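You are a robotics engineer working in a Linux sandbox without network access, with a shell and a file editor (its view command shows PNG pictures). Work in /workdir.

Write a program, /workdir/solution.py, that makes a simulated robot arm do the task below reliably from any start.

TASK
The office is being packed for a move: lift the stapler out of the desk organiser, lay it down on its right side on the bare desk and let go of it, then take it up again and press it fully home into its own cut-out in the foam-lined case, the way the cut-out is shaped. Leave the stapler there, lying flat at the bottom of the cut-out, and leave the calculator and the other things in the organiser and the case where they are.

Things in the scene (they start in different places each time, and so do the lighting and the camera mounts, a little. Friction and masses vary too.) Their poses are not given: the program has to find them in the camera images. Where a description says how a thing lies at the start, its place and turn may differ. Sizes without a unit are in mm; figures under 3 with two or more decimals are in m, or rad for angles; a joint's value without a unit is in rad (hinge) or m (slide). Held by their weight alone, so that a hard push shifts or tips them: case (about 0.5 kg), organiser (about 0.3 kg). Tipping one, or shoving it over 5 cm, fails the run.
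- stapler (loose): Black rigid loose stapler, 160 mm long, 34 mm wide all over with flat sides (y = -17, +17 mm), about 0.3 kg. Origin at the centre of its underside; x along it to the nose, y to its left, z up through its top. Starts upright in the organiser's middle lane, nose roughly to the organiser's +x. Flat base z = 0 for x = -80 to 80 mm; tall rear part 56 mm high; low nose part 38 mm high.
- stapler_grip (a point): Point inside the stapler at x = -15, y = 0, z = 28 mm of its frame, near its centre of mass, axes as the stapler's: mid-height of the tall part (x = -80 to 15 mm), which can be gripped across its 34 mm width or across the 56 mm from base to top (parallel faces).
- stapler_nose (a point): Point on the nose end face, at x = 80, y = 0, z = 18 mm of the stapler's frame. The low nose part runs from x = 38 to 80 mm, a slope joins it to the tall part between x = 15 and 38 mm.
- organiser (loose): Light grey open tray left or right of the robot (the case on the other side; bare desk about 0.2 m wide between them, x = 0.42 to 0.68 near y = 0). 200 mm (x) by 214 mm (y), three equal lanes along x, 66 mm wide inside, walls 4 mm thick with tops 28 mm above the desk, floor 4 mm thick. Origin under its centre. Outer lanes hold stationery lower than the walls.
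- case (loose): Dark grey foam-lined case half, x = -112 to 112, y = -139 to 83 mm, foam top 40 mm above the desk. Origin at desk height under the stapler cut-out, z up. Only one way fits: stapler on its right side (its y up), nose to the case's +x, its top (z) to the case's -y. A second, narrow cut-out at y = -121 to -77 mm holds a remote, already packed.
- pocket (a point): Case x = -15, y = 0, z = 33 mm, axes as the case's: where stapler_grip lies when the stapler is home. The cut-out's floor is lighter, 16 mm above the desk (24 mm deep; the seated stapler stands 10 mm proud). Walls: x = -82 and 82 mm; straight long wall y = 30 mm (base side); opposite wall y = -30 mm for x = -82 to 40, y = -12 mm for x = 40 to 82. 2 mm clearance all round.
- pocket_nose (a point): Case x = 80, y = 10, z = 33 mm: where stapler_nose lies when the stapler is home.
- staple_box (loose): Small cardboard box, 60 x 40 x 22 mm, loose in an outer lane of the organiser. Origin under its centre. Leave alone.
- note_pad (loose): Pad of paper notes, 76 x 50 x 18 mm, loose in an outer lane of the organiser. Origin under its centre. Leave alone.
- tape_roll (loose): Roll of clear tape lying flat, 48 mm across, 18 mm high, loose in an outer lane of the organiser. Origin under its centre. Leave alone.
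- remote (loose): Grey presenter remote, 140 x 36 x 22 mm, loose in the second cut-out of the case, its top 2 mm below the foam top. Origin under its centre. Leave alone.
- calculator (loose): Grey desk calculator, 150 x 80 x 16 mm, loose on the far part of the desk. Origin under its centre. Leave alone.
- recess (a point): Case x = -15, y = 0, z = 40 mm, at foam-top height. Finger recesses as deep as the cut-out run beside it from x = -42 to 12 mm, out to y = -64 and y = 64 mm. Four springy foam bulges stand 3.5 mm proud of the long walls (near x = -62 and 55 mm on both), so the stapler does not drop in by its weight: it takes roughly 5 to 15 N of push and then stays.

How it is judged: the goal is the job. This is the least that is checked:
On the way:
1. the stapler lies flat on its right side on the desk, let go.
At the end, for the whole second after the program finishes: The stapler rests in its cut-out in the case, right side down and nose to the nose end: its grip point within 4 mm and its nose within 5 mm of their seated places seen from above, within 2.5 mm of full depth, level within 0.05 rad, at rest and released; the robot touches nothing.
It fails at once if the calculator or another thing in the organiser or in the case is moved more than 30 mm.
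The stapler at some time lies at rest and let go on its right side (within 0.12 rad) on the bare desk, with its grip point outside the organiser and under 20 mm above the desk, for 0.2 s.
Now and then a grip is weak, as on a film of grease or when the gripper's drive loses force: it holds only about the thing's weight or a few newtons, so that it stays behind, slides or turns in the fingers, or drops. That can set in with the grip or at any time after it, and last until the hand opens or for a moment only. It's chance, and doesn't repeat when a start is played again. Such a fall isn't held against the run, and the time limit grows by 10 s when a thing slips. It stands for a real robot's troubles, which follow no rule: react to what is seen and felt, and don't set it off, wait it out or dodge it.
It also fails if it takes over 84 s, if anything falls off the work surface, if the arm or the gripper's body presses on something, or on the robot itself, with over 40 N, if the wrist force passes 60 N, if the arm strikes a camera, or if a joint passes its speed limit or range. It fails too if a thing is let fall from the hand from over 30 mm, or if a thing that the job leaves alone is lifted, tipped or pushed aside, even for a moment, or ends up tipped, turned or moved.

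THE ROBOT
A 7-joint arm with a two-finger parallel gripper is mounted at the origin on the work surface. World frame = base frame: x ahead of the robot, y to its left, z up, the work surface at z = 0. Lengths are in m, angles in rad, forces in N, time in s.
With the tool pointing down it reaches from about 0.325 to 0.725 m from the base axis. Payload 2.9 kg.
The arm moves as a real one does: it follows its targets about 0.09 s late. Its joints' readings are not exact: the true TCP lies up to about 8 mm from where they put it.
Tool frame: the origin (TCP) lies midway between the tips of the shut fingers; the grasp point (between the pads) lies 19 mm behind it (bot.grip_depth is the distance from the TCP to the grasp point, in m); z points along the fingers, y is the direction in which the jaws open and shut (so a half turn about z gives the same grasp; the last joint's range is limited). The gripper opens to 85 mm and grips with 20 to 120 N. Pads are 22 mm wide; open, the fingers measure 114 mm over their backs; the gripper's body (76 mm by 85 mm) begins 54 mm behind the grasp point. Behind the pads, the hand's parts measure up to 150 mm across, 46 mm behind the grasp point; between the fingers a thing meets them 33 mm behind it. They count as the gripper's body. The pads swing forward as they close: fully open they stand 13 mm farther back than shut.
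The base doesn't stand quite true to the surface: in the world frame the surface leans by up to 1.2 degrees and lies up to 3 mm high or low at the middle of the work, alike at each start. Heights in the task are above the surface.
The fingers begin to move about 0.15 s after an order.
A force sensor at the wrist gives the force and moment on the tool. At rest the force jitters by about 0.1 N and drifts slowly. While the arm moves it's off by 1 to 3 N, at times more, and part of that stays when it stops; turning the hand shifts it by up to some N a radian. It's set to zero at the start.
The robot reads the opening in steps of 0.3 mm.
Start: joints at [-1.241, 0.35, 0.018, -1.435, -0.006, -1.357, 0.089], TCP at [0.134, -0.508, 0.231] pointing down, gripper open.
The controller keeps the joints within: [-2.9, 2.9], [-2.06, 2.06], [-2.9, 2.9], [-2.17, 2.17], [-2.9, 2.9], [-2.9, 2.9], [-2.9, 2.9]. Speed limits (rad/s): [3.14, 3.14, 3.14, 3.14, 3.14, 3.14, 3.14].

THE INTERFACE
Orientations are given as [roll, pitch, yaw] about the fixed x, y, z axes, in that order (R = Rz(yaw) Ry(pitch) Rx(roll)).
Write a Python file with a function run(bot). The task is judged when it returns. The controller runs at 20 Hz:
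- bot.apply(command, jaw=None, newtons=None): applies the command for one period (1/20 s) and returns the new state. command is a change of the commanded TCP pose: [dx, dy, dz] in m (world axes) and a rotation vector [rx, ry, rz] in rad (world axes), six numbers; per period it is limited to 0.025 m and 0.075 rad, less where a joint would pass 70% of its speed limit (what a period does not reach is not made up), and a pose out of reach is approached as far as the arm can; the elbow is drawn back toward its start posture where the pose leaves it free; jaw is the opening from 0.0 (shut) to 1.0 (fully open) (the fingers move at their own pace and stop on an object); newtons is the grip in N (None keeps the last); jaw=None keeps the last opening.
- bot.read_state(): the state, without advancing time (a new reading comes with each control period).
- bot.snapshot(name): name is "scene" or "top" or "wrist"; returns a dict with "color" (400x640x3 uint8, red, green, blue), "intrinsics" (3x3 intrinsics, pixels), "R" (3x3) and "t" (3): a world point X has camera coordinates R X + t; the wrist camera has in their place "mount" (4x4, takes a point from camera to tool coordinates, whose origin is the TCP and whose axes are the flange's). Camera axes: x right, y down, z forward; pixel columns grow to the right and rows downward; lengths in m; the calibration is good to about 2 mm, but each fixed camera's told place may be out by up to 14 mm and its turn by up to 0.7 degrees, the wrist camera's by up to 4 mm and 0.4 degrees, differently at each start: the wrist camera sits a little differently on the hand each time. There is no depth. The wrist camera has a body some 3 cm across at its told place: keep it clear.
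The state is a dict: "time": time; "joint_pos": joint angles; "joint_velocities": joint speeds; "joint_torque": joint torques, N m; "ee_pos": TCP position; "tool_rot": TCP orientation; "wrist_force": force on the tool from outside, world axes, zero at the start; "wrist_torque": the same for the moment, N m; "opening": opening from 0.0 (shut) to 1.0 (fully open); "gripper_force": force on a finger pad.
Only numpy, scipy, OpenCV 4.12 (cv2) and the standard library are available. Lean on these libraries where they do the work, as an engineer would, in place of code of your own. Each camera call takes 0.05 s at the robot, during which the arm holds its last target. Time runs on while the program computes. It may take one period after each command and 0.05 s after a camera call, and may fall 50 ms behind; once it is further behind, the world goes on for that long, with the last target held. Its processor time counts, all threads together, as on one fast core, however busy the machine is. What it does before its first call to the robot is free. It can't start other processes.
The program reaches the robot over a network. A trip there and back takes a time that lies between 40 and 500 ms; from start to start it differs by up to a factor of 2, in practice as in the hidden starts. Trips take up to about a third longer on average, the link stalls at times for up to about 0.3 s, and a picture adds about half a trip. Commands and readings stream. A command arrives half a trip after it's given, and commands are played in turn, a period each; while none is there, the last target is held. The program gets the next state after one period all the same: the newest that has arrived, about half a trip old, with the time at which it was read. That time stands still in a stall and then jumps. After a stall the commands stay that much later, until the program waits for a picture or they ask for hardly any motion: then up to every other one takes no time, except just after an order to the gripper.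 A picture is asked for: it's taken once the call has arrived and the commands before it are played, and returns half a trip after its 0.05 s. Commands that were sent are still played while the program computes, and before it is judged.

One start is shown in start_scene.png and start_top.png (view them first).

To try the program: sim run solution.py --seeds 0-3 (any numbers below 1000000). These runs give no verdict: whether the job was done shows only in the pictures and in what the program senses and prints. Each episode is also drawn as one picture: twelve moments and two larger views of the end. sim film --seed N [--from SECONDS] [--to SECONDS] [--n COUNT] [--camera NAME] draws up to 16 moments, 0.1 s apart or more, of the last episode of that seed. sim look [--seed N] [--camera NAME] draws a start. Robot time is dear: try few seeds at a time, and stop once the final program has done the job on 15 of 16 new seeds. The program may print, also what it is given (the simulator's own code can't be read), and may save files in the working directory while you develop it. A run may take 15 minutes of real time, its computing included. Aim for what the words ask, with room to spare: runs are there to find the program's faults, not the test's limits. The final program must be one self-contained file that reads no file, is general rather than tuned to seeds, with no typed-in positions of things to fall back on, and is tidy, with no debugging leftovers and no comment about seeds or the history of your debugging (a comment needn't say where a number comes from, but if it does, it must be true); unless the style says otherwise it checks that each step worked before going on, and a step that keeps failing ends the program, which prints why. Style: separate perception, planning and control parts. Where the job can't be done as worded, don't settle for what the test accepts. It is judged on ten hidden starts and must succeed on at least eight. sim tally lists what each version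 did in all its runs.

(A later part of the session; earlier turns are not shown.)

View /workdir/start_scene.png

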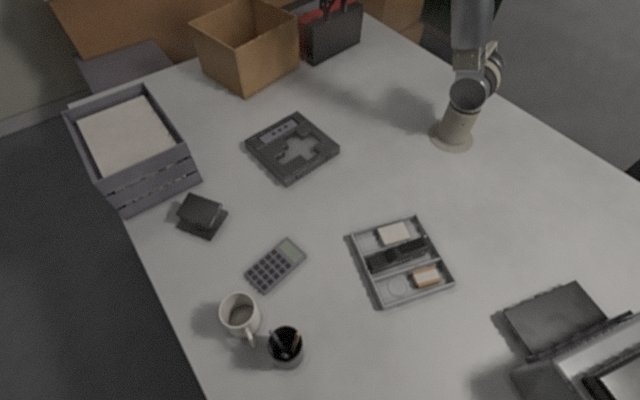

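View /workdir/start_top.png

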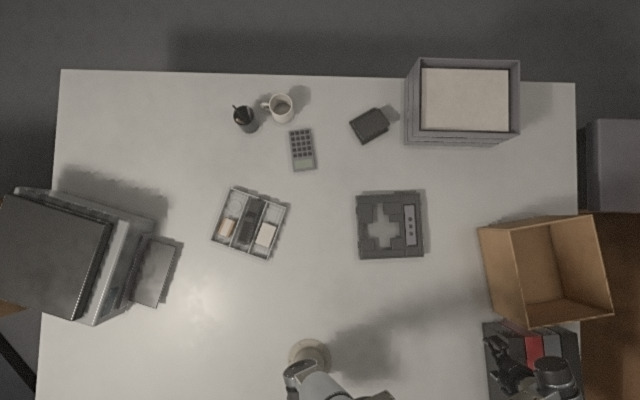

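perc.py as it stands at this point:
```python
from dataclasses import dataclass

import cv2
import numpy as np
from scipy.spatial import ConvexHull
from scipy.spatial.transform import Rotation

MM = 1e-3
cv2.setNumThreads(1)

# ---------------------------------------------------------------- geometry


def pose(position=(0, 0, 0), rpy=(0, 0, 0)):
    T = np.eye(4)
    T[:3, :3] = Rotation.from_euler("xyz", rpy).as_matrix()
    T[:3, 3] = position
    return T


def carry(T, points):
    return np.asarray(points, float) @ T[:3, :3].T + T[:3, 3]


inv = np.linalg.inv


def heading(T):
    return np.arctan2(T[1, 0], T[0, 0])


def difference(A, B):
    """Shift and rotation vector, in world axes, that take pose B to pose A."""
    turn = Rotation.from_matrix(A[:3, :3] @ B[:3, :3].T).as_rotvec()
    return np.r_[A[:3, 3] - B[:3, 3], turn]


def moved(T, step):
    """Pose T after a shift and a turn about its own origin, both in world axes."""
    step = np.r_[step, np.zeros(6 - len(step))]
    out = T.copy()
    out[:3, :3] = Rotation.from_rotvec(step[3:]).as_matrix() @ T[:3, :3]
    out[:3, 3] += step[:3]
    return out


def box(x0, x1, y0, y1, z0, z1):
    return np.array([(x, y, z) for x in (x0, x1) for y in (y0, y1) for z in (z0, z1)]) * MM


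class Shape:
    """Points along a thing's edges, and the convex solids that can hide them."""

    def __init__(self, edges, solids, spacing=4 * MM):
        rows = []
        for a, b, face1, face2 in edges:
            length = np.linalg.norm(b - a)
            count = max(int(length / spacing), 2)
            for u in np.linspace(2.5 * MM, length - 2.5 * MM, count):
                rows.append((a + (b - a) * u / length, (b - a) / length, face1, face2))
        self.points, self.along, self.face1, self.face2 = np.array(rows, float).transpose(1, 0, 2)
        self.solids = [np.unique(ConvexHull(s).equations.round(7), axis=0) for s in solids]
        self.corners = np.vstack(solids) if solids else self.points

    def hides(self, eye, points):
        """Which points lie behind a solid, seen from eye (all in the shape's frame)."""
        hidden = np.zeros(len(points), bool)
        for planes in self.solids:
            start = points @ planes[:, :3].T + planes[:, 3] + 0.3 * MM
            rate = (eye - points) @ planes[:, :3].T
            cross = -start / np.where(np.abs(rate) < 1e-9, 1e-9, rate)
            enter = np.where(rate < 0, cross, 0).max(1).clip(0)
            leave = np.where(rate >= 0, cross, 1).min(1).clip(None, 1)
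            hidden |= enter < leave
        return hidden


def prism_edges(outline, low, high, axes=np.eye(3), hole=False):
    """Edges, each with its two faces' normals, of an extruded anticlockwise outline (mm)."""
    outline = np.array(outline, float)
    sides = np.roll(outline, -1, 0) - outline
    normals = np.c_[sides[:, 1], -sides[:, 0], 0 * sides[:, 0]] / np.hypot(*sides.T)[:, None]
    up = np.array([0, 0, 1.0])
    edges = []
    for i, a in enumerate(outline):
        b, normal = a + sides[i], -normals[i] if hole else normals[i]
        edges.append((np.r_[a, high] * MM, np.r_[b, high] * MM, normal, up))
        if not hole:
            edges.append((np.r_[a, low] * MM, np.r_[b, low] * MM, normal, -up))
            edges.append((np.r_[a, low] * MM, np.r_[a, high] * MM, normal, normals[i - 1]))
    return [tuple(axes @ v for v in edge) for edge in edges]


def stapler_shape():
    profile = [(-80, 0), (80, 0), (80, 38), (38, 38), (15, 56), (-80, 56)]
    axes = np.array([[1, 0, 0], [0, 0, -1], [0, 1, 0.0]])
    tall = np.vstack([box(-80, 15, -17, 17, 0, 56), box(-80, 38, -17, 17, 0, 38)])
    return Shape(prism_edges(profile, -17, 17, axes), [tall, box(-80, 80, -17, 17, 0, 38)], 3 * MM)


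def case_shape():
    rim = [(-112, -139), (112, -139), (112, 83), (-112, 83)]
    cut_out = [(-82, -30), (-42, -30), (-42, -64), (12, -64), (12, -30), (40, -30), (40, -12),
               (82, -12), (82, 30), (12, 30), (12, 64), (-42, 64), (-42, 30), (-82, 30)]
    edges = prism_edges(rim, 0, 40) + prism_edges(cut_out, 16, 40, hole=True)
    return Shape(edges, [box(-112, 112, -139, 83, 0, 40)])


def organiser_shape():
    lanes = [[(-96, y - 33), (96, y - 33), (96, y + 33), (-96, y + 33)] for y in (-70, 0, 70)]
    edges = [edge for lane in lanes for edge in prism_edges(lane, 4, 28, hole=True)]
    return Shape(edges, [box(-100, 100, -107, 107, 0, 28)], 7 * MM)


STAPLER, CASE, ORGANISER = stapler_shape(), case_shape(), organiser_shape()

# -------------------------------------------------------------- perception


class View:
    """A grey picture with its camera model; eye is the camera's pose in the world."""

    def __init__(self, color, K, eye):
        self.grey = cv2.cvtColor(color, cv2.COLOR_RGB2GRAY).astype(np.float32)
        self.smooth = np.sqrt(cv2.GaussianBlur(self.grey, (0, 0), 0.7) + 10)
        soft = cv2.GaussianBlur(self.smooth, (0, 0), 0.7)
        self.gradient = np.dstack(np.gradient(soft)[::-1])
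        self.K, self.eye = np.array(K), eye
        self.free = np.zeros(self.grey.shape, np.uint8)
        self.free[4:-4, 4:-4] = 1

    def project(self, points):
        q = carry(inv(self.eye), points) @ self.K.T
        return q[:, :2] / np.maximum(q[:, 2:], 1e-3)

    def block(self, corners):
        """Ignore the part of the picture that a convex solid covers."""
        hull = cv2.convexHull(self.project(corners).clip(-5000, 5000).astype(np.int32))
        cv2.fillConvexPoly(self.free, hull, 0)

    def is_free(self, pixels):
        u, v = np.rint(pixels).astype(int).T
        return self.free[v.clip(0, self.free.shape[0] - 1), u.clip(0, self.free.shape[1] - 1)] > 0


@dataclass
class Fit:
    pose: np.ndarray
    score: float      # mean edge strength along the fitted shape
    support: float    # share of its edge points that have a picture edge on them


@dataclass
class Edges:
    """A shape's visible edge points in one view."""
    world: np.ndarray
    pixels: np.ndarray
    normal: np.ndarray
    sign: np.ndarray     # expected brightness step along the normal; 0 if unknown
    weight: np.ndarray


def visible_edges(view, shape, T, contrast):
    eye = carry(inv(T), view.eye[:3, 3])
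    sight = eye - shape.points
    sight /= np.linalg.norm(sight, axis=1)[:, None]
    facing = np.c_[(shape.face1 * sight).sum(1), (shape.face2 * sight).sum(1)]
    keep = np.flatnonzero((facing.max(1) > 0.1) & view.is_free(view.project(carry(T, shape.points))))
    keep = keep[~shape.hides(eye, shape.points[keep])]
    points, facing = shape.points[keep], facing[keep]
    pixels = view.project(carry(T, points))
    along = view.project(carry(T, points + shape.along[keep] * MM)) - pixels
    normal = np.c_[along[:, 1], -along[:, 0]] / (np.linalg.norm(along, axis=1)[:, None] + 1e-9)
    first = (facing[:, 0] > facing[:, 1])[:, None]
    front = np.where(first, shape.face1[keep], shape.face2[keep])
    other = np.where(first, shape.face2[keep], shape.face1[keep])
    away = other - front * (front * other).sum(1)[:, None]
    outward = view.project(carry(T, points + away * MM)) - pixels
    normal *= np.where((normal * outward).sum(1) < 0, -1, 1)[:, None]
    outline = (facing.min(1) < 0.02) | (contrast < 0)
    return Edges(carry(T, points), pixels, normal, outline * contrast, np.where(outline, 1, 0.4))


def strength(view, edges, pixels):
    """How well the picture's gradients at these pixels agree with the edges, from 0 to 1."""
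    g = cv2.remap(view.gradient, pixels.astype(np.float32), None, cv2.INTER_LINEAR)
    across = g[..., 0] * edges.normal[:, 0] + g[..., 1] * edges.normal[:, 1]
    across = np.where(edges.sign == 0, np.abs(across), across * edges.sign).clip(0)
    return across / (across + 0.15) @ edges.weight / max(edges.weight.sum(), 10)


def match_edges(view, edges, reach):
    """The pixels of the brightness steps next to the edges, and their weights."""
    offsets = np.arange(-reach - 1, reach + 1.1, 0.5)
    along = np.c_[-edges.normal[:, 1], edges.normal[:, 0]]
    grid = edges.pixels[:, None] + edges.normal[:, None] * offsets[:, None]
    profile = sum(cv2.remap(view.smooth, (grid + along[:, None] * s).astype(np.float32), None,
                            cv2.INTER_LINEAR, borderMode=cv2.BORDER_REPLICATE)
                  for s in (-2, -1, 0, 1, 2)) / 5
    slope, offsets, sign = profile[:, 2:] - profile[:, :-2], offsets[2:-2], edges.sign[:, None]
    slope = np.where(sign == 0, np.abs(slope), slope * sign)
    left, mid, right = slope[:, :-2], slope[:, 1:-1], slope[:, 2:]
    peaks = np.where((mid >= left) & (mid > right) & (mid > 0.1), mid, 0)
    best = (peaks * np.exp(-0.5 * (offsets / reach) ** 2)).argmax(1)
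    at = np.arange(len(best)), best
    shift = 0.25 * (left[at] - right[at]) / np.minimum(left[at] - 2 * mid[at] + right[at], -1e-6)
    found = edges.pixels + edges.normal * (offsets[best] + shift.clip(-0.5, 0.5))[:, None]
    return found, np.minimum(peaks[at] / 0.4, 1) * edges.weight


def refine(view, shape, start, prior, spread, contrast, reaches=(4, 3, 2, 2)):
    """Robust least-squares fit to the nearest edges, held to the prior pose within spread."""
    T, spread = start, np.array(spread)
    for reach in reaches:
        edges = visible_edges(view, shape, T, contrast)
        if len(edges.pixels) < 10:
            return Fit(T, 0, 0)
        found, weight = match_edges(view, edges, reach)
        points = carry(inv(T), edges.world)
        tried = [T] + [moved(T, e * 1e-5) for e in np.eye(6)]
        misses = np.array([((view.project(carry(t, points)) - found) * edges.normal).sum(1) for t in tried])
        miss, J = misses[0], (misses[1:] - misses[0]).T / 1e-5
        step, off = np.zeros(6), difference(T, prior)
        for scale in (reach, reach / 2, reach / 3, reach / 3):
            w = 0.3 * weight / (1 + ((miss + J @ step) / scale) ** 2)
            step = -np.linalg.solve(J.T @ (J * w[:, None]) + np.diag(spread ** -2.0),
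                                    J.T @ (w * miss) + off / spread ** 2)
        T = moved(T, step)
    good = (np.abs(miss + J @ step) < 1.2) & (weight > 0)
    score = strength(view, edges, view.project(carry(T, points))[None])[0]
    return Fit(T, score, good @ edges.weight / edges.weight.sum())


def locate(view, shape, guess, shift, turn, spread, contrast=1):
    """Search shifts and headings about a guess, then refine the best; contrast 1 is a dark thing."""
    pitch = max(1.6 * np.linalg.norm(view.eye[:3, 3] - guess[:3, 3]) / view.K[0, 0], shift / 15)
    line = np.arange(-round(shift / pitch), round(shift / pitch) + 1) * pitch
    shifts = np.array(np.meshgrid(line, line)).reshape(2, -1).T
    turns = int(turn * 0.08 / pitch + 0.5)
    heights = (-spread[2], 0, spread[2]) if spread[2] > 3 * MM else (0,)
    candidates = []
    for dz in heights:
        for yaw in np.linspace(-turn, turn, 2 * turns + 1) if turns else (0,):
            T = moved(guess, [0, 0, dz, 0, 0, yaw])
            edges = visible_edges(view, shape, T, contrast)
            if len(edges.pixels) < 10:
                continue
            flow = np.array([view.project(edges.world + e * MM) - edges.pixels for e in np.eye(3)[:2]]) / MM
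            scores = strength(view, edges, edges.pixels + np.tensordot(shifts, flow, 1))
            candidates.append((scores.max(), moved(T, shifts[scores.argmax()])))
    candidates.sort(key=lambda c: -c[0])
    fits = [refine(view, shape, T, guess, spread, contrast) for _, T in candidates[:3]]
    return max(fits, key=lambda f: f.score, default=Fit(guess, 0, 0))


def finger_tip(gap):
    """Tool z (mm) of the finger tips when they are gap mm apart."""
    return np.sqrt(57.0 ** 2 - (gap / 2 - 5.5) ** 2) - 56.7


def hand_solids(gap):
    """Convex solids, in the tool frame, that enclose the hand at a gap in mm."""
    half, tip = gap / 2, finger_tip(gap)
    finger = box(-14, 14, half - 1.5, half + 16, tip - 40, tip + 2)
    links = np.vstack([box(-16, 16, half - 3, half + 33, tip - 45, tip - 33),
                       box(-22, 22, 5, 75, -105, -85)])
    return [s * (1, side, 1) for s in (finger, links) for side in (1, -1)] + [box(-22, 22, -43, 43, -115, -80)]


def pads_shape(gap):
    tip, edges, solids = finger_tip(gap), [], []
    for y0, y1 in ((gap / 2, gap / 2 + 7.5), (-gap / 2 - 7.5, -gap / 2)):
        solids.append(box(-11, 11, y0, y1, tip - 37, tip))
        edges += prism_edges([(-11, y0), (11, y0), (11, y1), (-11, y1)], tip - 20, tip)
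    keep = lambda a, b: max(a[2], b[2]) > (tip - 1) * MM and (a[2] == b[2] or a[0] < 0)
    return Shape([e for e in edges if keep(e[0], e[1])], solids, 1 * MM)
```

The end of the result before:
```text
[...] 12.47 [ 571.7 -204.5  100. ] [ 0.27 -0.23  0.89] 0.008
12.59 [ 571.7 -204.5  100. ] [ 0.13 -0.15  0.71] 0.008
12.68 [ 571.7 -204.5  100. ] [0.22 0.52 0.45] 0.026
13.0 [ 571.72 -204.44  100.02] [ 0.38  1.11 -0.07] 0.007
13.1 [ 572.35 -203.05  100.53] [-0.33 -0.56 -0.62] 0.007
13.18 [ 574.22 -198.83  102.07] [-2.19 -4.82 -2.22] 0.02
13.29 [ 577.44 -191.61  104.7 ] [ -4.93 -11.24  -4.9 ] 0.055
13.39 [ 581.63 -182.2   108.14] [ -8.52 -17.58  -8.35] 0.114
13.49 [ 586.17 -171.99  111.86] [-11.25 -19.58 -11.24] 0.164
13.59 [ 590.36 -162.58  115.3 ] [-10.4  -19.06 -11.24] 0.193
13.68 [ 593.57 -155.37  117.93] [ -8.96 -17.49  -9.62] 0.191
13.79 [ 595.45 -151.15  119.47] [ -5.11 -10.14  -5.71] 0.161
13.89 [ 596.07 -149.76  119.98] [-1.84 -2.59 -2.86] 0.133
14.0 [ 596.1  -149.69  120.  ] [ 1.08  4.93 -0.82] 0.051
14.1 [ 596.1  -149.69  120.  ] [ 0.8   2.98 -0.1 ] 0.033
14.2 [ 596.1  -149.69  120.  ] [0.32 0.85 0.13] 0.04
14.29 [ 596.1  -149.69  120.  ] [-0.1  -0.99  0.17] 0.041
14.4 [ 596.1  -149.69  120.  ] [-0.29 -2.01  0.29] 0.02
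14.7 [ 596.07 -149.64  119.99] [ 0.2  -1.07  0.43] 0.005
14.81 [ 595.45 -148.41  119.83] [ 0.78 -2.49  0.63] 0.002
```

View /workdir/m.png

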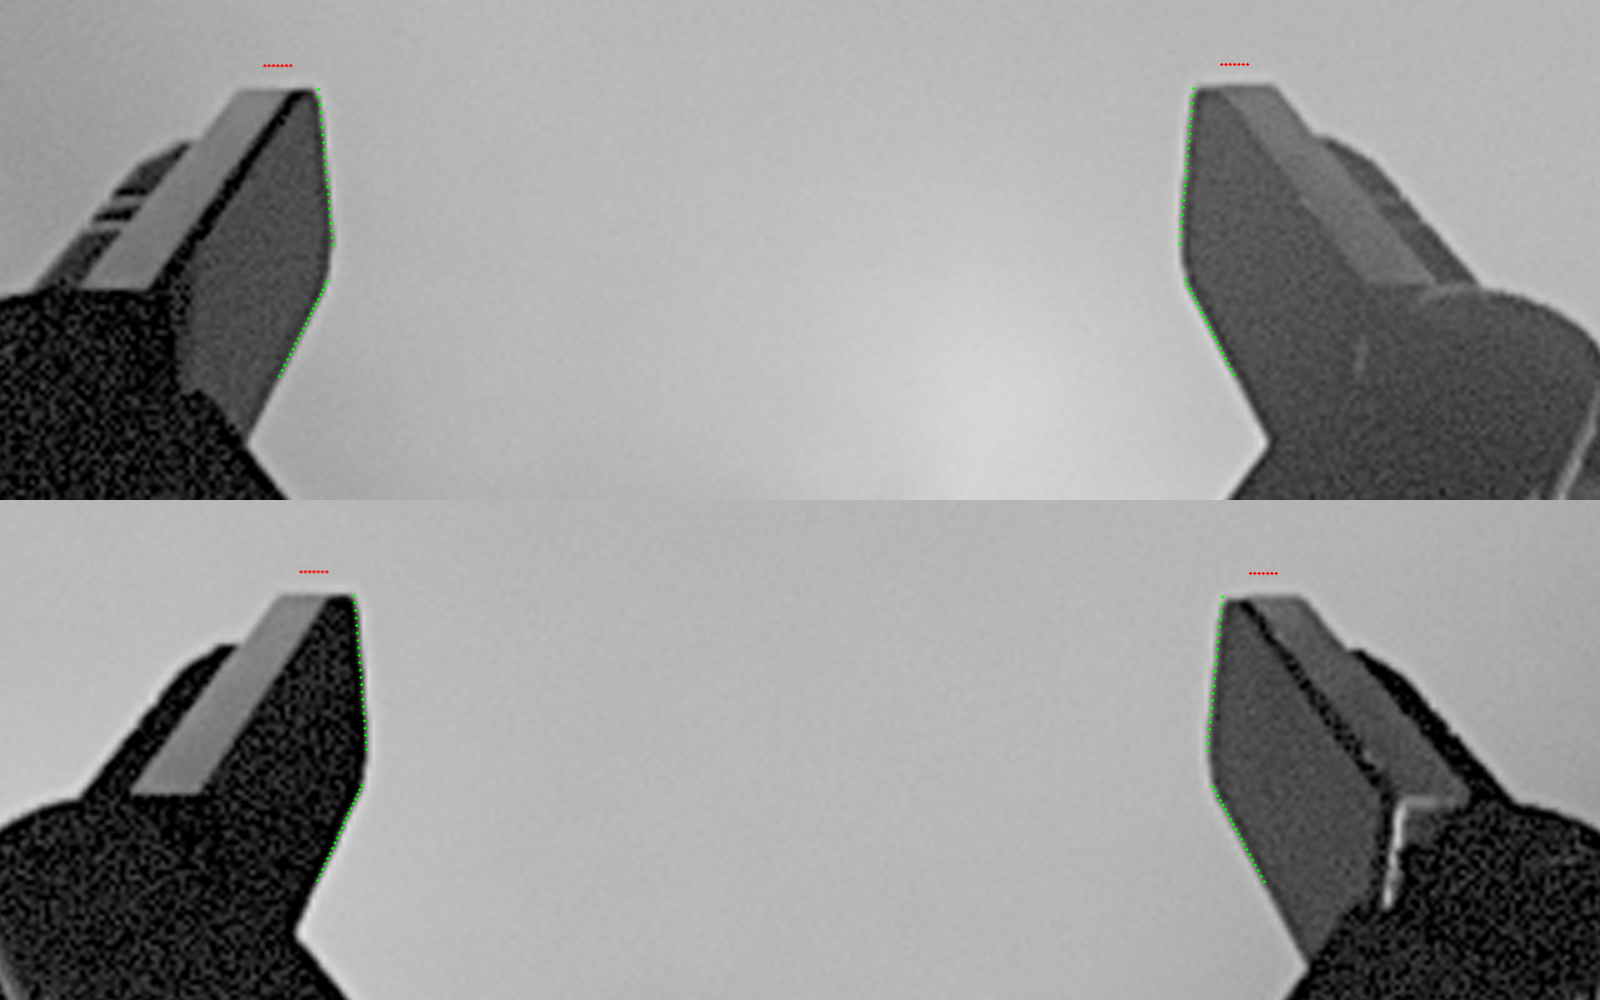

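```bash
cd /workdir; cat > solution.py <<'E'
"""Take the stapler from the organiser, lay it on its right side, and press it into its case.

The file has five parts: geometry, perception, planning, control, and the job that joins them.
Poses are 4x4 matrices in metres; the things' dimensions are written in millimetres.
"""
from dataclasses import dataclass
from itertools import product

import cv2
import numpy as np
from numpy.linalg import inv, norm
from scipy.spatial import ConvexHull
from scipy.spatial.transform import Rotation

cv2.setNumThreads(1)
MM = 1e-3


class Failure(Exception):
    """The job cannot go on."""


class Setback(Exception):
    """A step went wrong in a way that a new look and another try may mend."""


# ============================================================================= geometry

def pose(position=(0, 0, 0), rpy=(0, 0, 0)):
    T = np.eye(4)
    T[:3, :3] = Rotation.from_euler("xyz", rpy).as_matrix()
    T[:3, 3] = position
    return T


def carry(T, points):
    return np.asarray(points, float) @ T[:3, :3].T + T[:3, 3]


def heading(T):
    return np.arctan2(T[1, 0], T[0, 0])


def difference(A, B):
    """Shift and rotation vector, in world axes, that take pose B to pose A."""
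    turn = Rotation.from_matrix(A[:3, :3] @ B[:3, :3].T).as_rotvec()
    return np.r_[A[:3, 3] - B[:3, 3], turn]


def moved(T, step):
    """Pose T after a shift and a turn about its own origin, both in world axes."""
    step = np.r_[step, np.zeros(6 - len(step))]
    out = T.copy()
    out[:3, :3] = Rotation.from_rotvec(step[3:]).as_matrix() @ T[:3, :3]
    out[:3, 3] += step[:3]
    return out


def raised(T, height):
    return moved(T, [0, 0, height])


def box(x0, x1, y0, y1, z0, z1):
    return np.array(list(product((x0, x1), (y0, y1), (z0, z1)))) * MM


class Shape:
    """Points along a thing's edges, and the convex solids that can hide them."""

    def __init__(self, edges, solids, spacing):
        rows = []
        for a, b, face1, face2 in edges:
            length = norm(b - a)
            for u in np.linspace(2.5 * MM, length - 2.5 * MM, max(int(length / spacing), 2)):
                rows.append((a + (b - a) * u / length, (b - a) / length, face1, face2))
        self.points, self.along, self.face1, self.face2 = np.array(rows).transpose(1, 0, 2)
        self.solids = solids
        self.planes = [np.unique(ConvexHull(s).equations.round(7), axis=0) for s in solids]
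        self.low, self.high = np.vstack(solids).min(0), np.vstack(solids).max(0)

    def hides(self, eye, points):
        """Which points lie behind a solid, seen from eye (all in the shape's frame)."""
        hidden = np.zeros(len(points), bool)
        for planes in self.planes:
            start = points @ planes[:, :3].T + planes[:, 3] + 0.3 * MM
            rate = (eye - points) @ planes[:, :3].T
            rate[np.abs(rate) < 1e-9] = 1e-9
            enter = np.where(rate < 0, -start / rate, 0).max(1).clip(0)
            leave = np.where(rate > 0, -start / rate, 1).min(1).clip(None, 1)
            hidden |= enter < leave
        return hidden

    def distance(self, T, points):
        """Distance of world points from the bounding box of the shape at pose T."""
        local = carry(inv(T), points)
        return norm(np.maximum(self.low - local, local - self.high).clip(0), axis=-1)


def rectangle(x0, x1, y0, y1):
    return [(x0, y0), (x1, y0), (x1, y1), (x0, y1)]


def prism_edges(outline, low, high, hole=False):
    """Edges, with their two faces' normals, of an extruded anticlockwise outline or a hole's rim."""
    outline, up = np.array(outline, float), np.array([0, 0, 1.0])
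    sides = np.roll(outline, -1, 0) - outline
    normals = np.c_[sides[:, 1], -sides[:, 0], np.zeros(len(sides))] / norm(sides, axis=1)[:, None]
    edges = []
    for i, a in enumerate(outline):
        b, normal = a + sides[i], -normals[i] if hole else normals[i]
        edges.append((np.r_[a, high] * MM, np.r_[b, high] * MM, normal, up))
        if not hole:
            edges.append((np.r_[a, low] * MM, np.r_[b, low] * MM, normal, -up))
            edges.append((np.r_[a, low] * MM, np.r_[a, high] * MM, normal, normals[i - 1]))
    return edges


def stapler_shape():
    profile = [(-80, 0), (80, 0), (80, 38), (38, 38), (15, 56), (-80, 56)]
    stand = pose(rpy=(np.pi / 2, 0, 0))
    edges = [[carry(stand, v) for v in edge] for edge in prism_edges(profile, -17, 17)]
    tall = np.vstack([box(-80, 15, -17, 17, 0, 56), box(-80, 38, -17, 17, 0, 38)])
    return Shape(edges, [tall, box(-80, 80, -17, 17, 0, 38)], 3 * MM)


def case_shape():
    cut_out = [(-82, -30), (-42, -30), (-42, -64), (12, -64), (12, -30), (40, -30), (40, -12),
               (82, -12), (82, 30), (12, 30), (12, 64), (-42, 64), (-42, 30), (-82, 30)]
    edges = prism_edges(rectangle(-112, 112, -139, 83), 0, 40) + prism_edges(cut_out, 16, 40, hole=True)
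    return Shape(edges, [box(-112, 112, -139, 83, 0, 40)], 4 * MM)


def organiser_shape():
    edges = [edge for y in (-70, 0, 70)
             for edge in prism_edges(rectangle(-96, 96, y - 33, y + 33), 4, 28, hole=True)]
    return Shape(edges, [box(-100, 100, -107, 107, 0, 28)], 7 * MM)


def finger_tip(gap):
    """Tool z of the finger tips at a gap (both mm): they swing back on an arc as the hand opens."""
    return np.sqrt(57.0 ** 2 - (gap / 2 - 5.5) ** 2) - 56.7


def pads_shape(gap):
    """The edges of the finger pads that the wrist camera sees against the background."""
    tip, inner, edges, solids = finger_tip(gap), gap / 2 + 0.3, [], []
    for y0, y1 in ((inner, inner + 7), (-inner - 7, -inner)):
        solids.append(box(-10, 10, y0, y1, tip - 37, tip))
        edges += prism_edges(rectangle(-10, 10, y0, y1), tip - 20, tip)
    at_tip = [e for e in edges if e[3][2] == 1]
    at_back = [e for e in edges if e[3][2] == 0 and e[0][0] < 0]
    return Shape(at_tip + at_back, solids, 1 * MM)


def hand_solids(gap):
    """Convex solids, in the tool frame, that cover the hand in the wrist picture."""
    half, tip = gap / 2, finger_tip(gap)
    finger = box(-13, 13, half - 1.5, half + 16, tip - 40, tip + 1)
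    links = np.vstack([box(-16, 16, half - 3, half + 33, tip - 45, tip - 35),
                       box(-22, 22, 15, 75, -105, -85)])
    return [s * (1, side, 1) for s in (finger, links) for side in (1, -1)] + [box(-22, 22, -43, 43, -115, -80)]


@dataclass(frozen=True)
class Attitude:
    """A way for the stapler to lie, with its section (mm) and how it is handled from there."""
    name: str
    roll: float
    width: float
    height: float
    overlap: float      # how far the finger tips reach down its sides
    tip_over: int       # direction of the quarter turn toward its right side

    @property
    def stapler(self):
        """The stapler's pose in its footing: the frame under its middle, x to the nose, z up."""
        return pose((0, 0, self.height / 2 * MM), (self.roll, 0, 0)) @ pose((0, 0, -28 * MM))

    def footing(self, stapler):
        return stapler @ inv(self.stapler)


UPRIGHT = Attitude("upright", 0, 34, 56, 23, 1)
RIGHT_SIDE = Attitude("on its right side", np.pi / 2, 56, 34, 24, 0)
LEFT_SIDE = Attitude("on its left side", -np.pi / 2, 56, 34, 12, 1)
UPSIDE_DOWN = Attitude("upside down", np.pi, 34, 56, 23, -1)
ATTITUDES = (UPRIGHT, RIGHT_SIDE, LEFT_SIDE, UPSIDE_DOWN)

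STAPLER, CASE, ORGANISER = stapler_shape(), case_shape(), organiser_shape()
ORGANISER_WALLS = ([box(-101, 101, y - 3.5, y + 3.5, 27, 29) for y in (-105, -35, 35, 105)]
                   + [box(x - 3, x + 3, -107, 107, 27, 29) for x in (-98, 98)])
ORGANISER_FLOOR, WALL_TOP, POCKET_FLOOR, FOAM_TOP = 4 * MM, 28 * MM, 16 * MM, 40 * MM
SEATED = pose((0, 0, POCKET_FLOOR)) @ RIGHT_SIDE.stapler
GRIP_AND_NOSE = np.array([(-15, 0, 28), (80, 0, 18)]) * MM
FULL_GAP = 85


def attitude_of(stapler):
    return max(ATTITUDES, key=lambda a: a.footing(stapler)[2, 2])


def seat_errors(stapler, case):
    """How far the stapler is from home: sideways (m), above full depth (m), and tilt (rad)."""
    local = inv(case) @ stapler
    off = carry(local, GRIP_AND_NOSE) - carry(SEATED, GRIP_AND_NOSE)
    return norm(off[:, :2], axis=1).max(), off[0, 2], np.arccos(min(local[2, 1], 1))


# =========================================================================== perception

DARK, BRIGHT, EITHER = 1, -1, 0     # a thing's brightness against its background

# Plan views for the overhead search: extent, then (x0, x1, y0, y1, brightness) patches.
CASE_PLAN = ((-128, 128, -156, 100),
             [(-112, 112, -139, 83, 0.35), (-82, 40, -30, 30, 0.65), (40, 82, -12, 30, 0.65),
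              (-42, 12, -64, 64, 0.65), (-70, 70, -117, -81, 0.55)])
ORGANISER_PLAN = ((-116, 116, -124, 124),
                  [(-100, 100, -107, 107, 0.75), (-100, 100, -33, 33, 0.6), (-80, 80, -17, 17, 0.2)])


class View:
    """A grey picture with its camera model; eye is the camera's pose."""

    def __init__(self, grey, K, eye):
        self.grey, self.K, self.eye = grey, np.array(K), eye
        self.smooth = np.sqrt(cv2.GaussianBlur(grey, (0, 0), 0.7) + 10)
        self.gradient = np.dstack(np.gradient(cv2.GaussianBlur(self.smooth, (0, 0), 0.7))[::-1])
        self.free = np.pad(np.ones(np.subtract(grey.shape, 8), np.uint8), 4)

    def project(self, points):
        q = carry(inv(self.eye), points) @ self.K.T
        return q[:, :2] / np.maximum(q[:, 2:], 1e-3)

    def is_free(self, pixels):
        u, v = np.rint(pixels).astype(int).T
        return self.free[v.clip(0, self.free.shape[0] - 1), u.clip(0, self.free.shape[1] - 1)] > 0

    def variant(self, **changes):
        view = object.__new__(View)
        view.__dict__.update(self.__dict__, **changes)
        return view

    def without(self, solids, T):
        """This view, ignoring what the convex solids at pose T cover."""
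        free = self.free.copy()
        for solid in solids:
            pixels = np.rint(self.project(carry(T, solid))).clip(-5000, 5000).astype(np.int32)
            cv2.fillConvexPoly(free, cv2.convexHull(pixels), 0)
        return self.variant(free=free, gradient=self.gradient * free[..., None])

    def halved(self):
        view = View(cv2.pyrDown(self.grey), np.diag([0.5, 0.5, 1]) @ self.K, self.eye)
        free = self.free[::2, ::2].copy()
        return view.variant(free=free, gradient=view.gradient * free[..., None])


@dataclass
class Edges:
    """A shape's visible edge points in one view."""
    world: np.ndarray
    pixels: np.ndarray
    normal: np.ndarray
    sign: np.ndarray    # expected brightness step along the normal, 0 if unknown
    weight: np.ndarray


@dataclass
class Fit:
    pose: np.ndarray
    score: float = 0    # mean edge strength along the fitted shape
    support: float = 0  # share of its edge points that have a picture edge on them


def visible_edges(view, shape, T, contrast):
    eye = carry(inv(T), view.eye[:3, 3])
    sight = eye - shape.points
    sight /= norm(sight, axis=1)[:, None]
    facing = np.c_[(shape.face1 * sight).sum(1), (shape.face2 * sight).sum(1)]
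    keep = np.flatnonzero((facing.max(1) > 0.1) & view.is_free(view.project(carry(T, shape.points))))
    keep = keep[~shape.hides(eye, shape.points[keep])]
    points, facing = shape.points[keep], facing[keep]
    pixels = view.project(carry(T, points))
    along = view.project(carry(T, points + shape.along[keep] * MM)) - pixels
    normal = np.c_[along[:, 1], -along[:, 0]] / (norm(along, axis=1)[:, None] + 1e-9)

    # Each normal points away from the face that the camera sees best.
    first = (facing[:, 0] > facing[:, 1])[:, None]
    front = np.where(first, shape.face1[keep], shape.face2[keep])
    other = np.where(first, shape.face2[keep], shape.face1[keep])
    away = other - front * (front * other).sum(1)[:, None]
    outward = view.project(carry(T, points + away * MM)) - pixels
    normal *= np.where((normal * outward).sum(1) < 0, -1, 1)[:, None]
    outline = (facing.min(1) < 0.02) | (contrast == BRIGHT)
    return Edges(carry(T, points), pixels, normal, outline * contrast, np.where(outline, 1, 0.4))


def edge_strength(view, edges, pixels):
    """For each row of pixels, how well the picture's gradients agree with the edges (0 to 1)."""
    g = cv2.remap(view.gradient, pixels.astype(np.float32), None, cv2.INTER_LINEAR)
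    normal = edges.normal.astype(np.float32)
    across = g[..., 0] * normal[:, 0] + g[..., 1] * normal[:, 1]
    across = np.where(edges.sign == 0, np.abs(across), across * edges.sign.astype(np.float32)).clip(0)
    return across / (across + 0.15) @ edges.weight / max(edges.weight.sum(), 40)


def match_edges(view, edges, reach):
    """The brightness steps within reach pixels of the edges: their pixels and weights."""
    offsets = np.arange(-reach - 1, reach + 1.1, 0.5)
    along = np.c_[-edges.normal[:, 1], edges.normal[:, 0]]
    grid = edges.pixels[:, None] + edges.normal[:, None] * offsets[:, None]
    profile = np.mean([cv2.remap(view.smooth, (grid + along[:, None] * s).astype(np.float32), None,
                                 cv2.INTER_LINEAR, borderMode=cv2.BORDER_REPLICATE)
                       for s in range(-2, 3)], axis=0)
    slope, offsets, sign = profile[:, 2:] - profile[:, :-2], offsets[2:-2], edges.sign[:, None]
    slope = np.where(sign == 0, np.abs(slope), slope * sign)
    left, mid, right = slope[:, :-2], slope[:, 1:-1], slope[:, 2:]
    peaks = np.where((mid >= left) & (mid > right) & (mid > 0.1), mid, 0)
    best = (peaks * np.exp(-0.5 * (offsets / reach) ** 2)).argmax(1)
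    at = np.arange(len(best)), best
    shift = 0.25 * (left[at] - right[at]) / np.minimum(left[at] - 2 * mid[at] + right[at], -1e-6)
    found = edges.pixels + edges.normal * (offsets[best] + shift.clip(-0.5, 0.5))[:, None]
    return found, np.minimum(peaks[at] / 0.4, 1) * edges.weight


def refine(view, shape, start, prior, spread, contrast=DARK, reaches=(4, 3, 2, 2)):
    """Robust fit to the nearest edges, held to a prior pose within spread (m and rad)."""
    T, spread = start, np.array(spread)
    for reach in reaches:
        edges = visible_edges(view, shape, T, contrast)
        if len(edges.pixels) < 10:
            return Fit(T)
        found, weight = match_edges(view, edges, reach)
        points = carry(inv(T), edges.world)
        misses = np.array([((view.project(carry(t, points)) - found) * edges.normal).sum(1)
                           for t in [T] + [moved(T, e * 1e-5) for e in np.eye(6)]])
        miss, J = misses[0], (misses[1:] - misses[0]).T / 1e-5
        step, off = np.zeros(6), difference(T, prior)
        for scale in (reach, reach / 2, reach / 3, reach / 3):
            w = 0.3 * weight / (1 + ((miss + J @ step) / scale) ** 2)
            step = -np.linalg.solve(J.T @ (J * w[:, None]) + np.diag(spread ** -2.0),
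                                    J.T @ (w * miss) + off / spread ** 2)
        T = moved(T, step)
    good = (np.abs(miss + J @ step) < 1.2) & (weight > 0)
    score = edge_strength(view, edges, view.project(carry(T, points))[None])[0]
    return Fit(T, score, good @ edges.weight / edges.weight.sum())


def sweep(view, shape, guess, shift, turn, contrast):
    """Try level shifts and turns about a guess; the best shift for each turn, best first."""
    pitch = 1.7 * norm(view.eye[:3, 3] - guess[:3, 3]) / view.K[0, 0]
    line = np.arange(-round(shift / pitch), round(shift / pitch) + 1) * pitch
    shifts = np.array(list(product(line, line)))
    turns = round(turn * 0.07 / pitch)
    fits = []
    for yaw in np.arange(-turns, turns + 1) * turn / max(turns, 1):
        T = moved(guess, [0, 0, 0, 0, 0, yaw])
        edges = visible_edges(view, shape, T, contrast)
        if len(edges.pixels) >= 10:
            flow = np.array([view.project(edges.world + e * MM) - edges.pixels for e in np.eye(3)[:2]]) / MM
            scores = edge_strength(view, edges, edges.pixels + np.tensordot(shifts, flow, 1))
            fits.append(Fit(moved(T, shifts[scores.argmax()]), scores.max()))
    return sorted(fits, key=lambda f: -f.score)


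def best_of(fits, guess):
    return max(fits, key=lambda f: f.score, default=Fit(guess))


def locate(view, shape, guess, shift, turn, spread, contrast=DARK):
    """Search about a guess, then refine the most promising poses."""
    heights = (-spread[2], 0, spread[2]) if spread[2] > 3 * MM else (0,)
    starts = [f for dz in heights for f in sweep(view, shape, raised(guess, dz), shift, turn, contrast)]
    starts.sort(key=lambda f: -f.score)
    return best_of([refine(view, shape, f.pose, guess, spread, contrast) for f in starts[:3]], guess)


def match_plan(view, plan, centre, cell=4, size=260):
    """Find a plan view in the overhead picture, its x axis pointing away from the robot."""
    (x0, x1, y0, y1), patches = plan
    template = np.ones((y1 - y0, x1 - x0), np.float32)
    for a, b, c, d, brightness in patches:
        template[c - y0:d - y0, a - x0:b - x0] = brightness
    template = cv2.resize(template, None, fx=1 / cell, fy=1 / cell, interpolation=cv2.INTER_AREA)
    origin = 0.5 + np.array([x0, y0]) / cell
    fits = []
    for yaw in np.radians(np.arange(-88, 89, 4)):
        frame = pose((*centre, 35 * MM), (0, 0, yaw)) @ pose((-size / 2 * cell * MM,) * 2 + (0,))
        H = view.K @ (inv(view.eye) @ frame)[:3, [0, 1, 3]] * (cell * MM, cell * MM, 1)
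        plane = cv2.warpPerspective(view.grey, H, (size, size), flags=cv2.INTER_LINEAR | cv2.WARP_INVERSE_MAP)
        _, score, _, corner = cv2.minMaxLoc(cv2.matchTemplate(plane, template, cv2.TM_CCOEFF_NORMED))
        fits.append(Fit(frame @ pose((*(corner - origin) * cell * MM, -35 * MM)), score))
    return best_of(fits, None)


class Scene:
    """What the cameras have shown so far: the poses of the things, and the wrist camera's mount."""

    def __init__(self, overhead, wrist, gap):
        eye = np.eye(4)
        eye[:3, :3], eye[:3, 3] = overhead["R"], overhead["t"]
        view = self.view_of(overhead, inv(eye))
        case, organiser = (match_plan(view, plan, BARE_DESK) for plan in (CASE_PLAN, ORGANISER_PLAN))
        if min(case.score, organiser.score) < 0.5:
            raise Failure("the overhead picture does not show the case and the organiser")
        self.case, self.organiser, self.stapler = case.pose, organiser.pose, None
        self.desk = np.eye(4)
        self.mount = self.calibrated_mount(wrist, gap)

    @staticmethod
    def view_of(picture, eye):
        grey = cv2.cvtColor(picture["color"], cv2.COLOR_RGB2GRAY).astype(np.float32)
        return View(grey, picture["intrinsics"], eye)

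    def calibrated_mount(self, picture, gap):
        """Correct the wrist camera's told place by where it sees the finger pads."""
        told = np.array(picture["mount"])
        pads = locate(self.view_of(picture, told), pads_shape(gap), np.eye(4), 7 * MM, 0,
                      [4 * MM] * 3 + [0.003, 0.003, 0.005])
        return inv(pads.pose) @ told if pads.support > 0.6 else told

    def wrist_view(self, picture, tool, gap):
        return self.view_of(picture, tool @ self.mount).without(hand_solids(gap), tool)

    def on_desk(self, T, height=0.0):
        """The frame with T's place and heading, standing this high on the desk."""
        local = inv(self.desk) @ T
        return self.desk @ pose((*local[:2, 3], height), (0, 0, heading(local)))

    def see_organiser(self, view, shift):
        fit = locate(view, ORGANISER, self.organiser, shift, 2 * shift,
                     [0.02, 0.02, shift / 4, 0.015, 0.015, 0.1], BRIGHT)
        if fit.support < 0.55:
            raise Setback("the organiser is not where it was expected")
        self.organiser = fit.pose

    def see_case(self, view, shift):
        fit = locate(view, CASE, self.case, shift, 3 * shift, [0.02, 0.02, 0.004, 0.012, 0.012, 0.1])
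        if fit.support < 0.5:
            raise Setback("the case is not where it was expected")
        self.case = fit.pose

    def see_stapler_in_lane(self, view):
        guess = self.organiser @ pose((0, 0, ORGANISER_FLOOR))
        fit = locate(view.without(ORGANISER_WALLS, self.organiser), STAPLER, guess, 16 * MM, 0.15,
                     [0.02, 0.02, 0.001, 0.005, 0.005, 0.1], EITHER)
        return self.accept(fit, 0.6)

    def see_stapler_near(self, view, guess, shift, turn):
        return self.accept(locate(view, STAPLER, guess, shift, turn, [0.03, 0.03, 0.003, 0.01, 0.01, 0.3]), 0.7)

    def accept(self, fit, support):
        if fit.support >= support:
            self.stapler = fit.pose
        return fit.support >= support

    def see_held(self, view, tool, held):
        """The stapler's pose in the tool frame, or None if it has left the pose it was held in."""
        view = view.variant(eye=self.mount)
        spread = [0.003, 0.001, 0.002, 0.006, 0.015, 0.008]
        fit = refine(view, STAPLER, held, held, spread, DARK, (5, 4, 3, 2, 2))
        return fit.pose if fit.support > 0.5 else None


# ============================================================================= planning

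BARE_DESK = (0.55, 0.0)     # middle of the strip that the task says is bare
GRIP_X = -12 * MM           # near the centre of mass, and within the case's finger recesses
HAND_DOWN = (np.pi, 0, 0)
CLEARANCE = 13 * MM
LOOSEN, WITHDRAW = 12, 40 * MM


def above(frame, height, x=GRIP_X):
    """The hand pointing down over a frame, the wrist camera toward the frame's +x."""
    return frame @ pose((x, 0, height), HAND_DOWN)


def grasp_pose(stapler):
    attitude = attitude_of(stapler)
    height = attitude.height - attitude.overlap + finger_tip(attitude.width)
    return above(attitude.footing(stapler), height * MM)


@dataclass
class LayDown:
    pivot: np.ndarray       # desk frame on the edge that the stapler is tipped over
    tilted: np.ndarray      # the stapler with that edge on the desk
    lying: np.ndarray       # the stapler once it is down
    withdraw: np.ndarray    # the hand's shift that draws the lower finger from under it


def plan_lay_down(scene, attitude, held):
    """Choose a place on the bare desk, and the steepest tilt that leaves the hand room there."""
    side = attitude.tip_over
    standing = pose((0, side * attitude.width / 2 * MM, 0)) @ attitude.stapler
    lying = pose(rpy=(side * np.pi / 2, 0, 0)) @ standing
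    withdraw = np.array([0, -side * WITHDRAW, 0])
    flank = np.array([(x, side * y, z) for x in (-35, 0, 35) for y, z in
                      ((35, 0), (55, -50), (72, -75), (75, -100), (45, -140), (50, -200))]) * MM
    footprint = np.array(list(product(np.linspace(-85, 85, 8), (-side * 85, -side * 30, side * 30), [20]))) * MM
    offsets = np.array(list(product(np.arange(-0.05, 0.031, 0.02), np.arange(-0.12, 0.121, 0.01), (-0.25, 0, 0.25))))
    pivots = [scene.on_desk(pose((BARE_DESK[0] + dx, BARE_DESK[1] + dy, 0), (0, 0, yaw))) for dx, dy, yaw in offsets]
    frames = np.array(pivots)
    for tilt in np.radians((60, 53, 46)):
        tilted = pose(rpy=(side * tilt, 0, 0)) @ standing
        hand = carry(tilted @ inv(held), flank)
        points = np.vstack([footprint, hand, hand + withdraw])
        world = points @ frames[:, :3, :3].transpose(0, 2, 1) + frames[:, None, :3, 3]
        room = np.minimum(CASE.distance(scene.case, world), ORGANISER.distance(scene.organiser, world)).min(1)
        best = (room.clip(None, 0.04) - np.abs(offsets) @ (0.02, 0.02, 0.02)).argmax()
        if room[best] > CLEARANCE:
            pivot = pivots[best]
            return LayDown(pivot, pivot @ tilted, pivot @ lying, pivot[:3, :3] @ withdraw)
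    raise Failure("there is no room on the desk to lay the stapler down")


def over_pocket(case, held, height):
    """The hand's pose that holds the stapler over its cut-out, this high above the foam."""
    return case @ pose((0, 0, FOAM_TOP + height)) @ RIGHT_SIDE.stapler @ inv(held)


def trajectory(start, goal, speed):
    """One pose per period from start to goal, swinging about the base axis.

    The speed ramps over one period of the arm's sideways sway, which cancels that sway.
    """
    def polar(T):
        return np.array([np.hypot(T[0, 3], T[1, 3]), np.arctan2(T[1, 3], T[0, 3]), T[2, 3]])

    step, a, b = difference(goal, start), polar(start), polar(goal)
    cruise = max(norm(step[:3]) / speed, norm(step[3:]) / 0.9, 0.3)
    ramp = 0.8 if norm(step[:2]) > 4 * MM or norm(step[3:]) > 0.05 else 0.35
    rate = np.convolve(np.convolve(np.ones(round(cruise / PERIOD)), np.ones(round(ramp / PERIOD))), np.ones(3))
    for u in np.cumsum(rate) / rate.sum():
        radius, azimuth, z = a + (b - a) * u
        T = moved(start, np.r_[0, 0, 0, step[3:] * u])
        T[:3, 3] = radius * np.cos(azimuth), radius * np.sin(azimuth), z
        yield T


# ============================================================================== control

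PERIOD = 0.05
STIFFNESS = 7500.0      # N/m, of the arm against a vertical push
GRIP_FORCE = 70
BUMP_FORCE = 20


class Arm:
    """Streams targets to the robot and watches its readings."""

    def __init__(self, bot):
        self.bot = bot
        self.state = bot.read_state()
        self.target = self.tool
        self.holding = None     # width (mm) of what the fingers should be holding

    @property
    def tool(self):
        return pose(self.state["ee_pos"], self.state["tool_rot"])

    @property
    def gap(self):
        return self.state["opening"] * FULL_GAP

    @property
    def force(self):
        return np.array(self.state["wrist_force"])

    def send(self, target, gap=None):
        jaw = None if gap is None else gap / FULL_GAP
        self.state = self.bot.apply(difference(target, self.target), jaw=jaw, newtons=GRIP_FORCE)
        self.target = target
        if self.holding and self.gap < self.holding - 8:
            self.holding = None
            raise Setback("the stapler slipped out of the fingers")

    def wait(self, seconds, gap=None):
        for _ in range(round(seconds / PERIOD)):
            self.send(self.target, gap)

    def move(self, goal, speed=0.3, gap=None, guarded=True):
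        start = self.force
        for target in trajectory(self.target, goal, speed):
            self.send(target, gap)
            if guarded and norm(self.force) > max(BUMP_FORCE, norm(start) + 10):
                self.move(raised(self.tool, 5 * MM), guarded=False)
                raise Setback("the hand met something on its way")

    def picture(self, name="wrist", settle=0.25):
        """A picture from rest; the target is then counted from where the arm really stands."""
        for _ in range(4):
            self.wait(settle)
            picture = self.bot.snapshot(name)
            self.state = self.bot.read_state()
            if np.abs(self.state["joint_velocities"]).max() < 0.04:
                break
        self.target = self.tool
        return picture

    def grip(self, width):
        """Shut the fingers and check that they stop on something of this width (mm)."""
        gaps = {}
        for _ in range(round(3 / PERIOD)):
            self.send(self.target, 0)
            gaps[self.state["time"]] = self.gap
            latest = list(gaps.values())[-4:]
            if self.gap < width - 8:
                break
            if len(latest) == 4 and np.ptp(latest) < 0.5 and self.gap < width + 4:
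                self.holding = width
                return
        raise Setback(f"the fingers shut to {self.gap:.0f} mm, not to the stapler's {width} mm")

    def release(self, gap):
        """Open the fingers to a gap (mm) and check that they have let go."""
        self.holding = None
        for _ in range(round(3 / PERIOD)):
            self.send(self.target, gap)
            if self.gap > gap - 3:
                return
        raise Setback("the fingers did not open")

    def push(self, direction, travel, force):
        """Advance until the force is met, then ease off; tells whether it was, within travel.

        The target never leads the latest reading by more than the arm yields under about that
        force, so late readings slow the push down but cannot make it harder.
        """
        start, rest = self.target, self.force
        lead = max(force / STIFFNESS, 2.2 * MM)
        sent, reached, met, time = 0.0, [], 0, None
        for _ in range(round(12 / PERIOD)):
            if self.state["time"] != time:
                time = self.state["time"]
                reached.append((self.tool[:3, 3] - start[:3, 3]) @ direction)
                met = met + 1 if (rest - self.force) @ direction > force else 0
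                if met >= 2 or reached[-1] > travel:
                    break
                if len(reached) > 20 and reached[-1] - reached[-8] < 0.3 * MM:
                    lead = min(lead + 0.05 * MM, 6.5 * MM)
            sent = np.clip(reached[-1] + lead, sent, sent + 0.02 * PERIOD)
            self.send(moved(start, direction * sent))
        contact = self.tool
        for back in np.linspace(sent, reached[-1], 5)[1:]:
            self.send(moved(start, direction * back))
        return contact if met >= 2 else None


# ============================================================================== the job

class Job:
    def __init__(self, bot):
        self.arm = Arm(bot)
        overhead = bot.snapshot("top")
        self.scene = Scene(overhead, bot.snapshot("wrist"), self.arm.gap)
        self.held = None

    def say(self, text):
        print(f"{self.arm.state['time']:5.1f} s  {text}")

    def look(self, viewpoint=None, gap=None):
        if viewpoint is not None:
            self.arm.move(viewpoint, gap=gap)
        picture = self.arm.picture()
        return self.scene.wrist_view(picture, self.arm.tool, self.arm.gap)

    def survey(self):
        scene = self.scene
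        rough = scene.organiser
        self.arm.move(above(rough, 0.17), speed=0.4)
        scene.see_organiser(self.look(), 32 * MM)
        scene.desk = scene.organiser
        scene.case = scene.on_desk(moved(scene.case, difference(scene.organiser, rough)[:3]))
        view = self.look(above(scene.organiser, 0.09))
        scene.see_organiser(view, 6 * MM)
        if not scene.see_stapler_in_lane(view):
            raise Setback("no stapler")

    def pick_up(self, height):
        """Grip the stapler from above, lift its underside to this height over the desk, check it."""
        arm, scene = self.arm, self.scene
        attitude, grasp = attitude_of(scene.stapler), grasp_pose(scene.stapler)
        gap = attitude.width + 24
        arm.move(grasp @ pose((0, 0, -(attitude.overlap + 12) * MM)), gap=gap)
        arm.move(grasp, speed=0.08)
        arm.grip(attitude.width)
        self.held = inv(arm.tool) @ scene.stapler
        planned = inv(grasp) @ scene.stapler
        planned[[0, 2], 3] = self.held[[0, 2], 3]
        self.held = planned
        footing = attitude.footing(scene.stapler)
        arm.move(raised(arm.target, max(height - (inv(scene.desk) @ footing)[2, 3], CLEARANCE)), speed=0.15)
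        self.check_hold(self.look())

    def check_hold(self, view):
        held = self.scene.see_held(view, self.arm.tool, self.held)
        if held is None:
            raise Setback("the stapler has shifted in the fingers")
        self.held = held

    def lay_down(self):
        arm, scene = self.arm, self.scene
        attitude = attitude_of(scene.stapler)
        self.pick_up(WALL_TOP + CLEARANCE)
        plan = plan_lay_down(scene, attitude, self.held)
        hand = plan.tilted @ inv(self.held)
        level = above(scene.on_desk(hand), 0, 0)
        arm.move(raised(level, (inv(scene.desk) @ arm.target)[2, 3]))
        arm.move(raised(hand, 9 * MM))
        arm.picture()
        contact = arm.push(-plan.pivot[:3, 2], 22 * MM, 4)
        if contact is None:
            raise Setback("the stapler's edge did not meet the desk")
        self.say(f"touch {(contact[2,3]-hand[2,3])*1e3:.1f}")
        arm.release(attitude.width + LOOSEN)
        arm.move(moved(arm.target, plan.withdraw), speed=0.05)
        arm.move(raised(arm.target, 0.04))
        lying = raised(plan.lying, contact[2, 3] - hand[2, 3])
        view = self.look(above(attitude_of(lying).footing(lying), 0.085), FULL_GAP)
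        if not scene.see_stapler_near(view, lying, 30 * MM, 0.25):
            raise Setback("not lying")
        scene.desk = attitude_of(scene.stapler).footing(scene.stapler)

    def pack(self):
        arm, scene = self.arm, self.scene
        self.pick_up(FOAM_TOP + 22 * MM)
        scene.case = scene.on_desk(scene.case)
        arm.move(over_pocket(scene.case, self.held, 22 * MM))
        for shift in (20 * MM, 4 * MM, 4 * MM, 4 * MM):
            view = self.look()
            self.check_hold(view)
            scene.see_case(view.without(STAPLER.solids, arm.tool @ self.held), shift)
            aside, height, _ = seat_errors(arm.tool @ self.held, scene.case)
            self.say(f"aside {aside*1e3:.1f} h {height*1e3:.1f}")
            if aside < 0.9 * MM and height < FOAM_TOP - POCKET_FLOOR + 8 * MM:
                break
            arm.move(over_pocket(scene.case, self.held, 5 * MM))
        contact = arm.push(-scene.case[:3, 2], 40 * MM, 25)
        self.say(f"pressed {np.array(seat_errors(contact @ self.held, scene.case))*1e3}")
        self.look()
        arm.release(RIGHT_SIDE.width + 14)
        arm.move(raised(arm.target, 0.07))
        view = self.look(gap=FULL_GAP)
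        scene.see_case(view.without(STAPLER.solids, scene.case @ SEATED), 5 * MM)
        scene.see_stapler_near(view, scene.case @ SEATED, 4 * MM, 0.03)
        self.say(f"seen {np.array(seat_errors(scene.stapler, scene.case))*1e3}")


def run(bot):
    try:
        job = Job(bot)
        job.survey()
        job.lay_down()
        job.pack()
    except (Failure, Setback) as reason:
        print(f"Stopped: {reason}")
E
cat > harness_tail.py <<'E'


# ---- development harness (appended to a copy of the program)
import pickle as _pk, os as _os
np.set_printoptions(precision=1, suppress=True, linewidth=170)
_REC = dict(pics=[], states=[], fits=[])
def _show(T): return np.r_[T[:3,3]*1e3,np.degrees(Rotation.from_matrix(T[:3,:3]).as_euler('xyz'))]
class _Bot:
    def __init__(s, b): s.b=b
    def read_state(s): return s.b.read_state()
    def apply(s, c, jaw=None, newtons=None):
        st=s.b.apply(c, jaw=jaw, newtons=newtons); _REC['states'].append((np.array(c),jaw,st)); return st
    def snapshot(s, n):
        im=s.b.snapshot(n); _REC['pics'].append((n,im,s.b.read_state())); return im
_depth=[0]
def _wrap(f):
    def g(view, shape, *a, **k):
        _depth[0]+=1; r=f(view, shape, *a, **k); _depth[0]-=1
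        if _depth[0]==0:
            nm={id(STAPLER):'STAPLER',id(CASE):'CASE',id(ORGANISER):'ORGANISER'}.get(id(shape),'pads')
            _REC['fits'].append((len(_REC['pics'])-1,nm,view.eye,np.packbits(view.free),r.pose,a,r.score,r.support))
            if len(_REC['fits'])<400 and not _QUIET[0]: print(f"      [{len(_REC['pics'])-1} t={_REC['pics'][-1][2]['time']:.1f}] {f.__name__} {nm} {_show(r.pose)} {r.score:.2f} {r.support:.2f}")
        return r
    return g
_QUIET=[False]
locate=_wrap(locate); refine=_wrap(refine)
_run=run
def run(bot):
    try: _run(_Bot(bot))
    finally:
        import time as _t
        fn=f"data/r_{int(_t.time()*10)%1000000}.pk"; _pk.dump(_REC,open(fn,'wb')); print(fn)
E
cat > dev.sh <<'E'
cat solution.py harness_tail.py $2 > dev.py; sim run dev.py --seeds $1
E
cat > ov.py <<'E'
import sys,pickle,cv2,numpy as np
import solution as S
from solution import *
def draw(v,items,k=2):
    I=cv2.cvtColor((255*(v.grey/255)**.6).astype('u1'),cv2.COLOR_GRAY2BGR)
    I=cv2.resize(I,None,fx=k,fy=k,interpolation=cv2.INTER_CUBIC)
    for v,sh,T,c in items:
        e=visible_edges(v,sh,T,c)
        if len(e.pixels)<2: continue
        f,wt=match_edges(v,e,2)
        for p,q,a,oo in zip(e.pixels,f,wt,e.weight==1):
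            cv2.circle(I,tuple(np.rint(((p+.5)*k-.5)*16).astype(int)),14,((0,255,0) if oo else (0,255,255)) if a>0 and np.linalg.norm(p-q)<1.2 else (0,0,255),-1,cv2.LINE_AA,4)
    return I
def tile(out,n=3):
    while len(out)%n: out.append(out[0]*0)
    cv2.imwrite('m.png',np.vstack([np.hstack(out[i:i+n]) for i in range(0,len(out),n)]))
def panel(R,i,k=1.6):
    v=Scene.view_of(R['pics'][i][1],np.eye(4));items=[]
    for j,nm,eye,free,T,a,sc,su in R['fits']:
        if j==i and nm!='pads': items.append((v.variant(eye=eye,free=np.unpackbits(free).reshape(400,640)),getattr(S,nm),T,-1 if nm[0]=='O' else 0 if (len(a)>4 and isinstance(a[4],int) and a[4]==0) else 1))
    I=draw(v,items,k)[:int(340*k),int(120*k):int(520*k)].copy();cv2.putText(I,f"{i} t={R['pics'][i][2]['time']:.1f}",(5,20),0,.7,(255,0,0),2);return I
if __name__=='__main__':
    R=pickle.load(open(sys.argv[1],'rb'))
    idx=[int(a) for a in sys.argv[2:]] or sorted({f[0] for f in R['fits'] if f[1]!='pads'})
    tile([panel(R,i) for i in idx])
E
sh dev.sh 2
```

```text
seed 2: ran (10.17 s, 0.36 s of it while the program computed)
  peaks (forces smoothed over 0.04 s; joint_speed as a share of its limit): {'wrist_N': 6.38, 'joint_speed': 0.19}
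  printed:
          [1 t=0.4] locate pads [-2.4  1.4 -0.6 -0.  -0.   0.1] 0.94 1.00
          [2 t=3.3] locate ORGANISER [ 574.  -208.6   -4.9    0.1    0.5  -23.4] 0.84 0.98
          [3 t=5.0] locate ORGANISER [ 574.2 -207.4   -5.3   -0.3    0.8  -23.2] 0.78 0.94
          [3 t=5.0] locate STAPLER [ 577.7 -207.5   -2.3   -0.2    0.8  -23.8] 0.73 0.94
          [4 t=8.8] refine STAPLER [  11.1    0.9   31.4 -180.     0.3    0.3] 0.64 0.64
    Stopped: there is no room on the desk to lay the stapler down
    data/r_249878.pk
seed 2 drawn, picture: /workdir/pics/film_3_2.png
1 run
```

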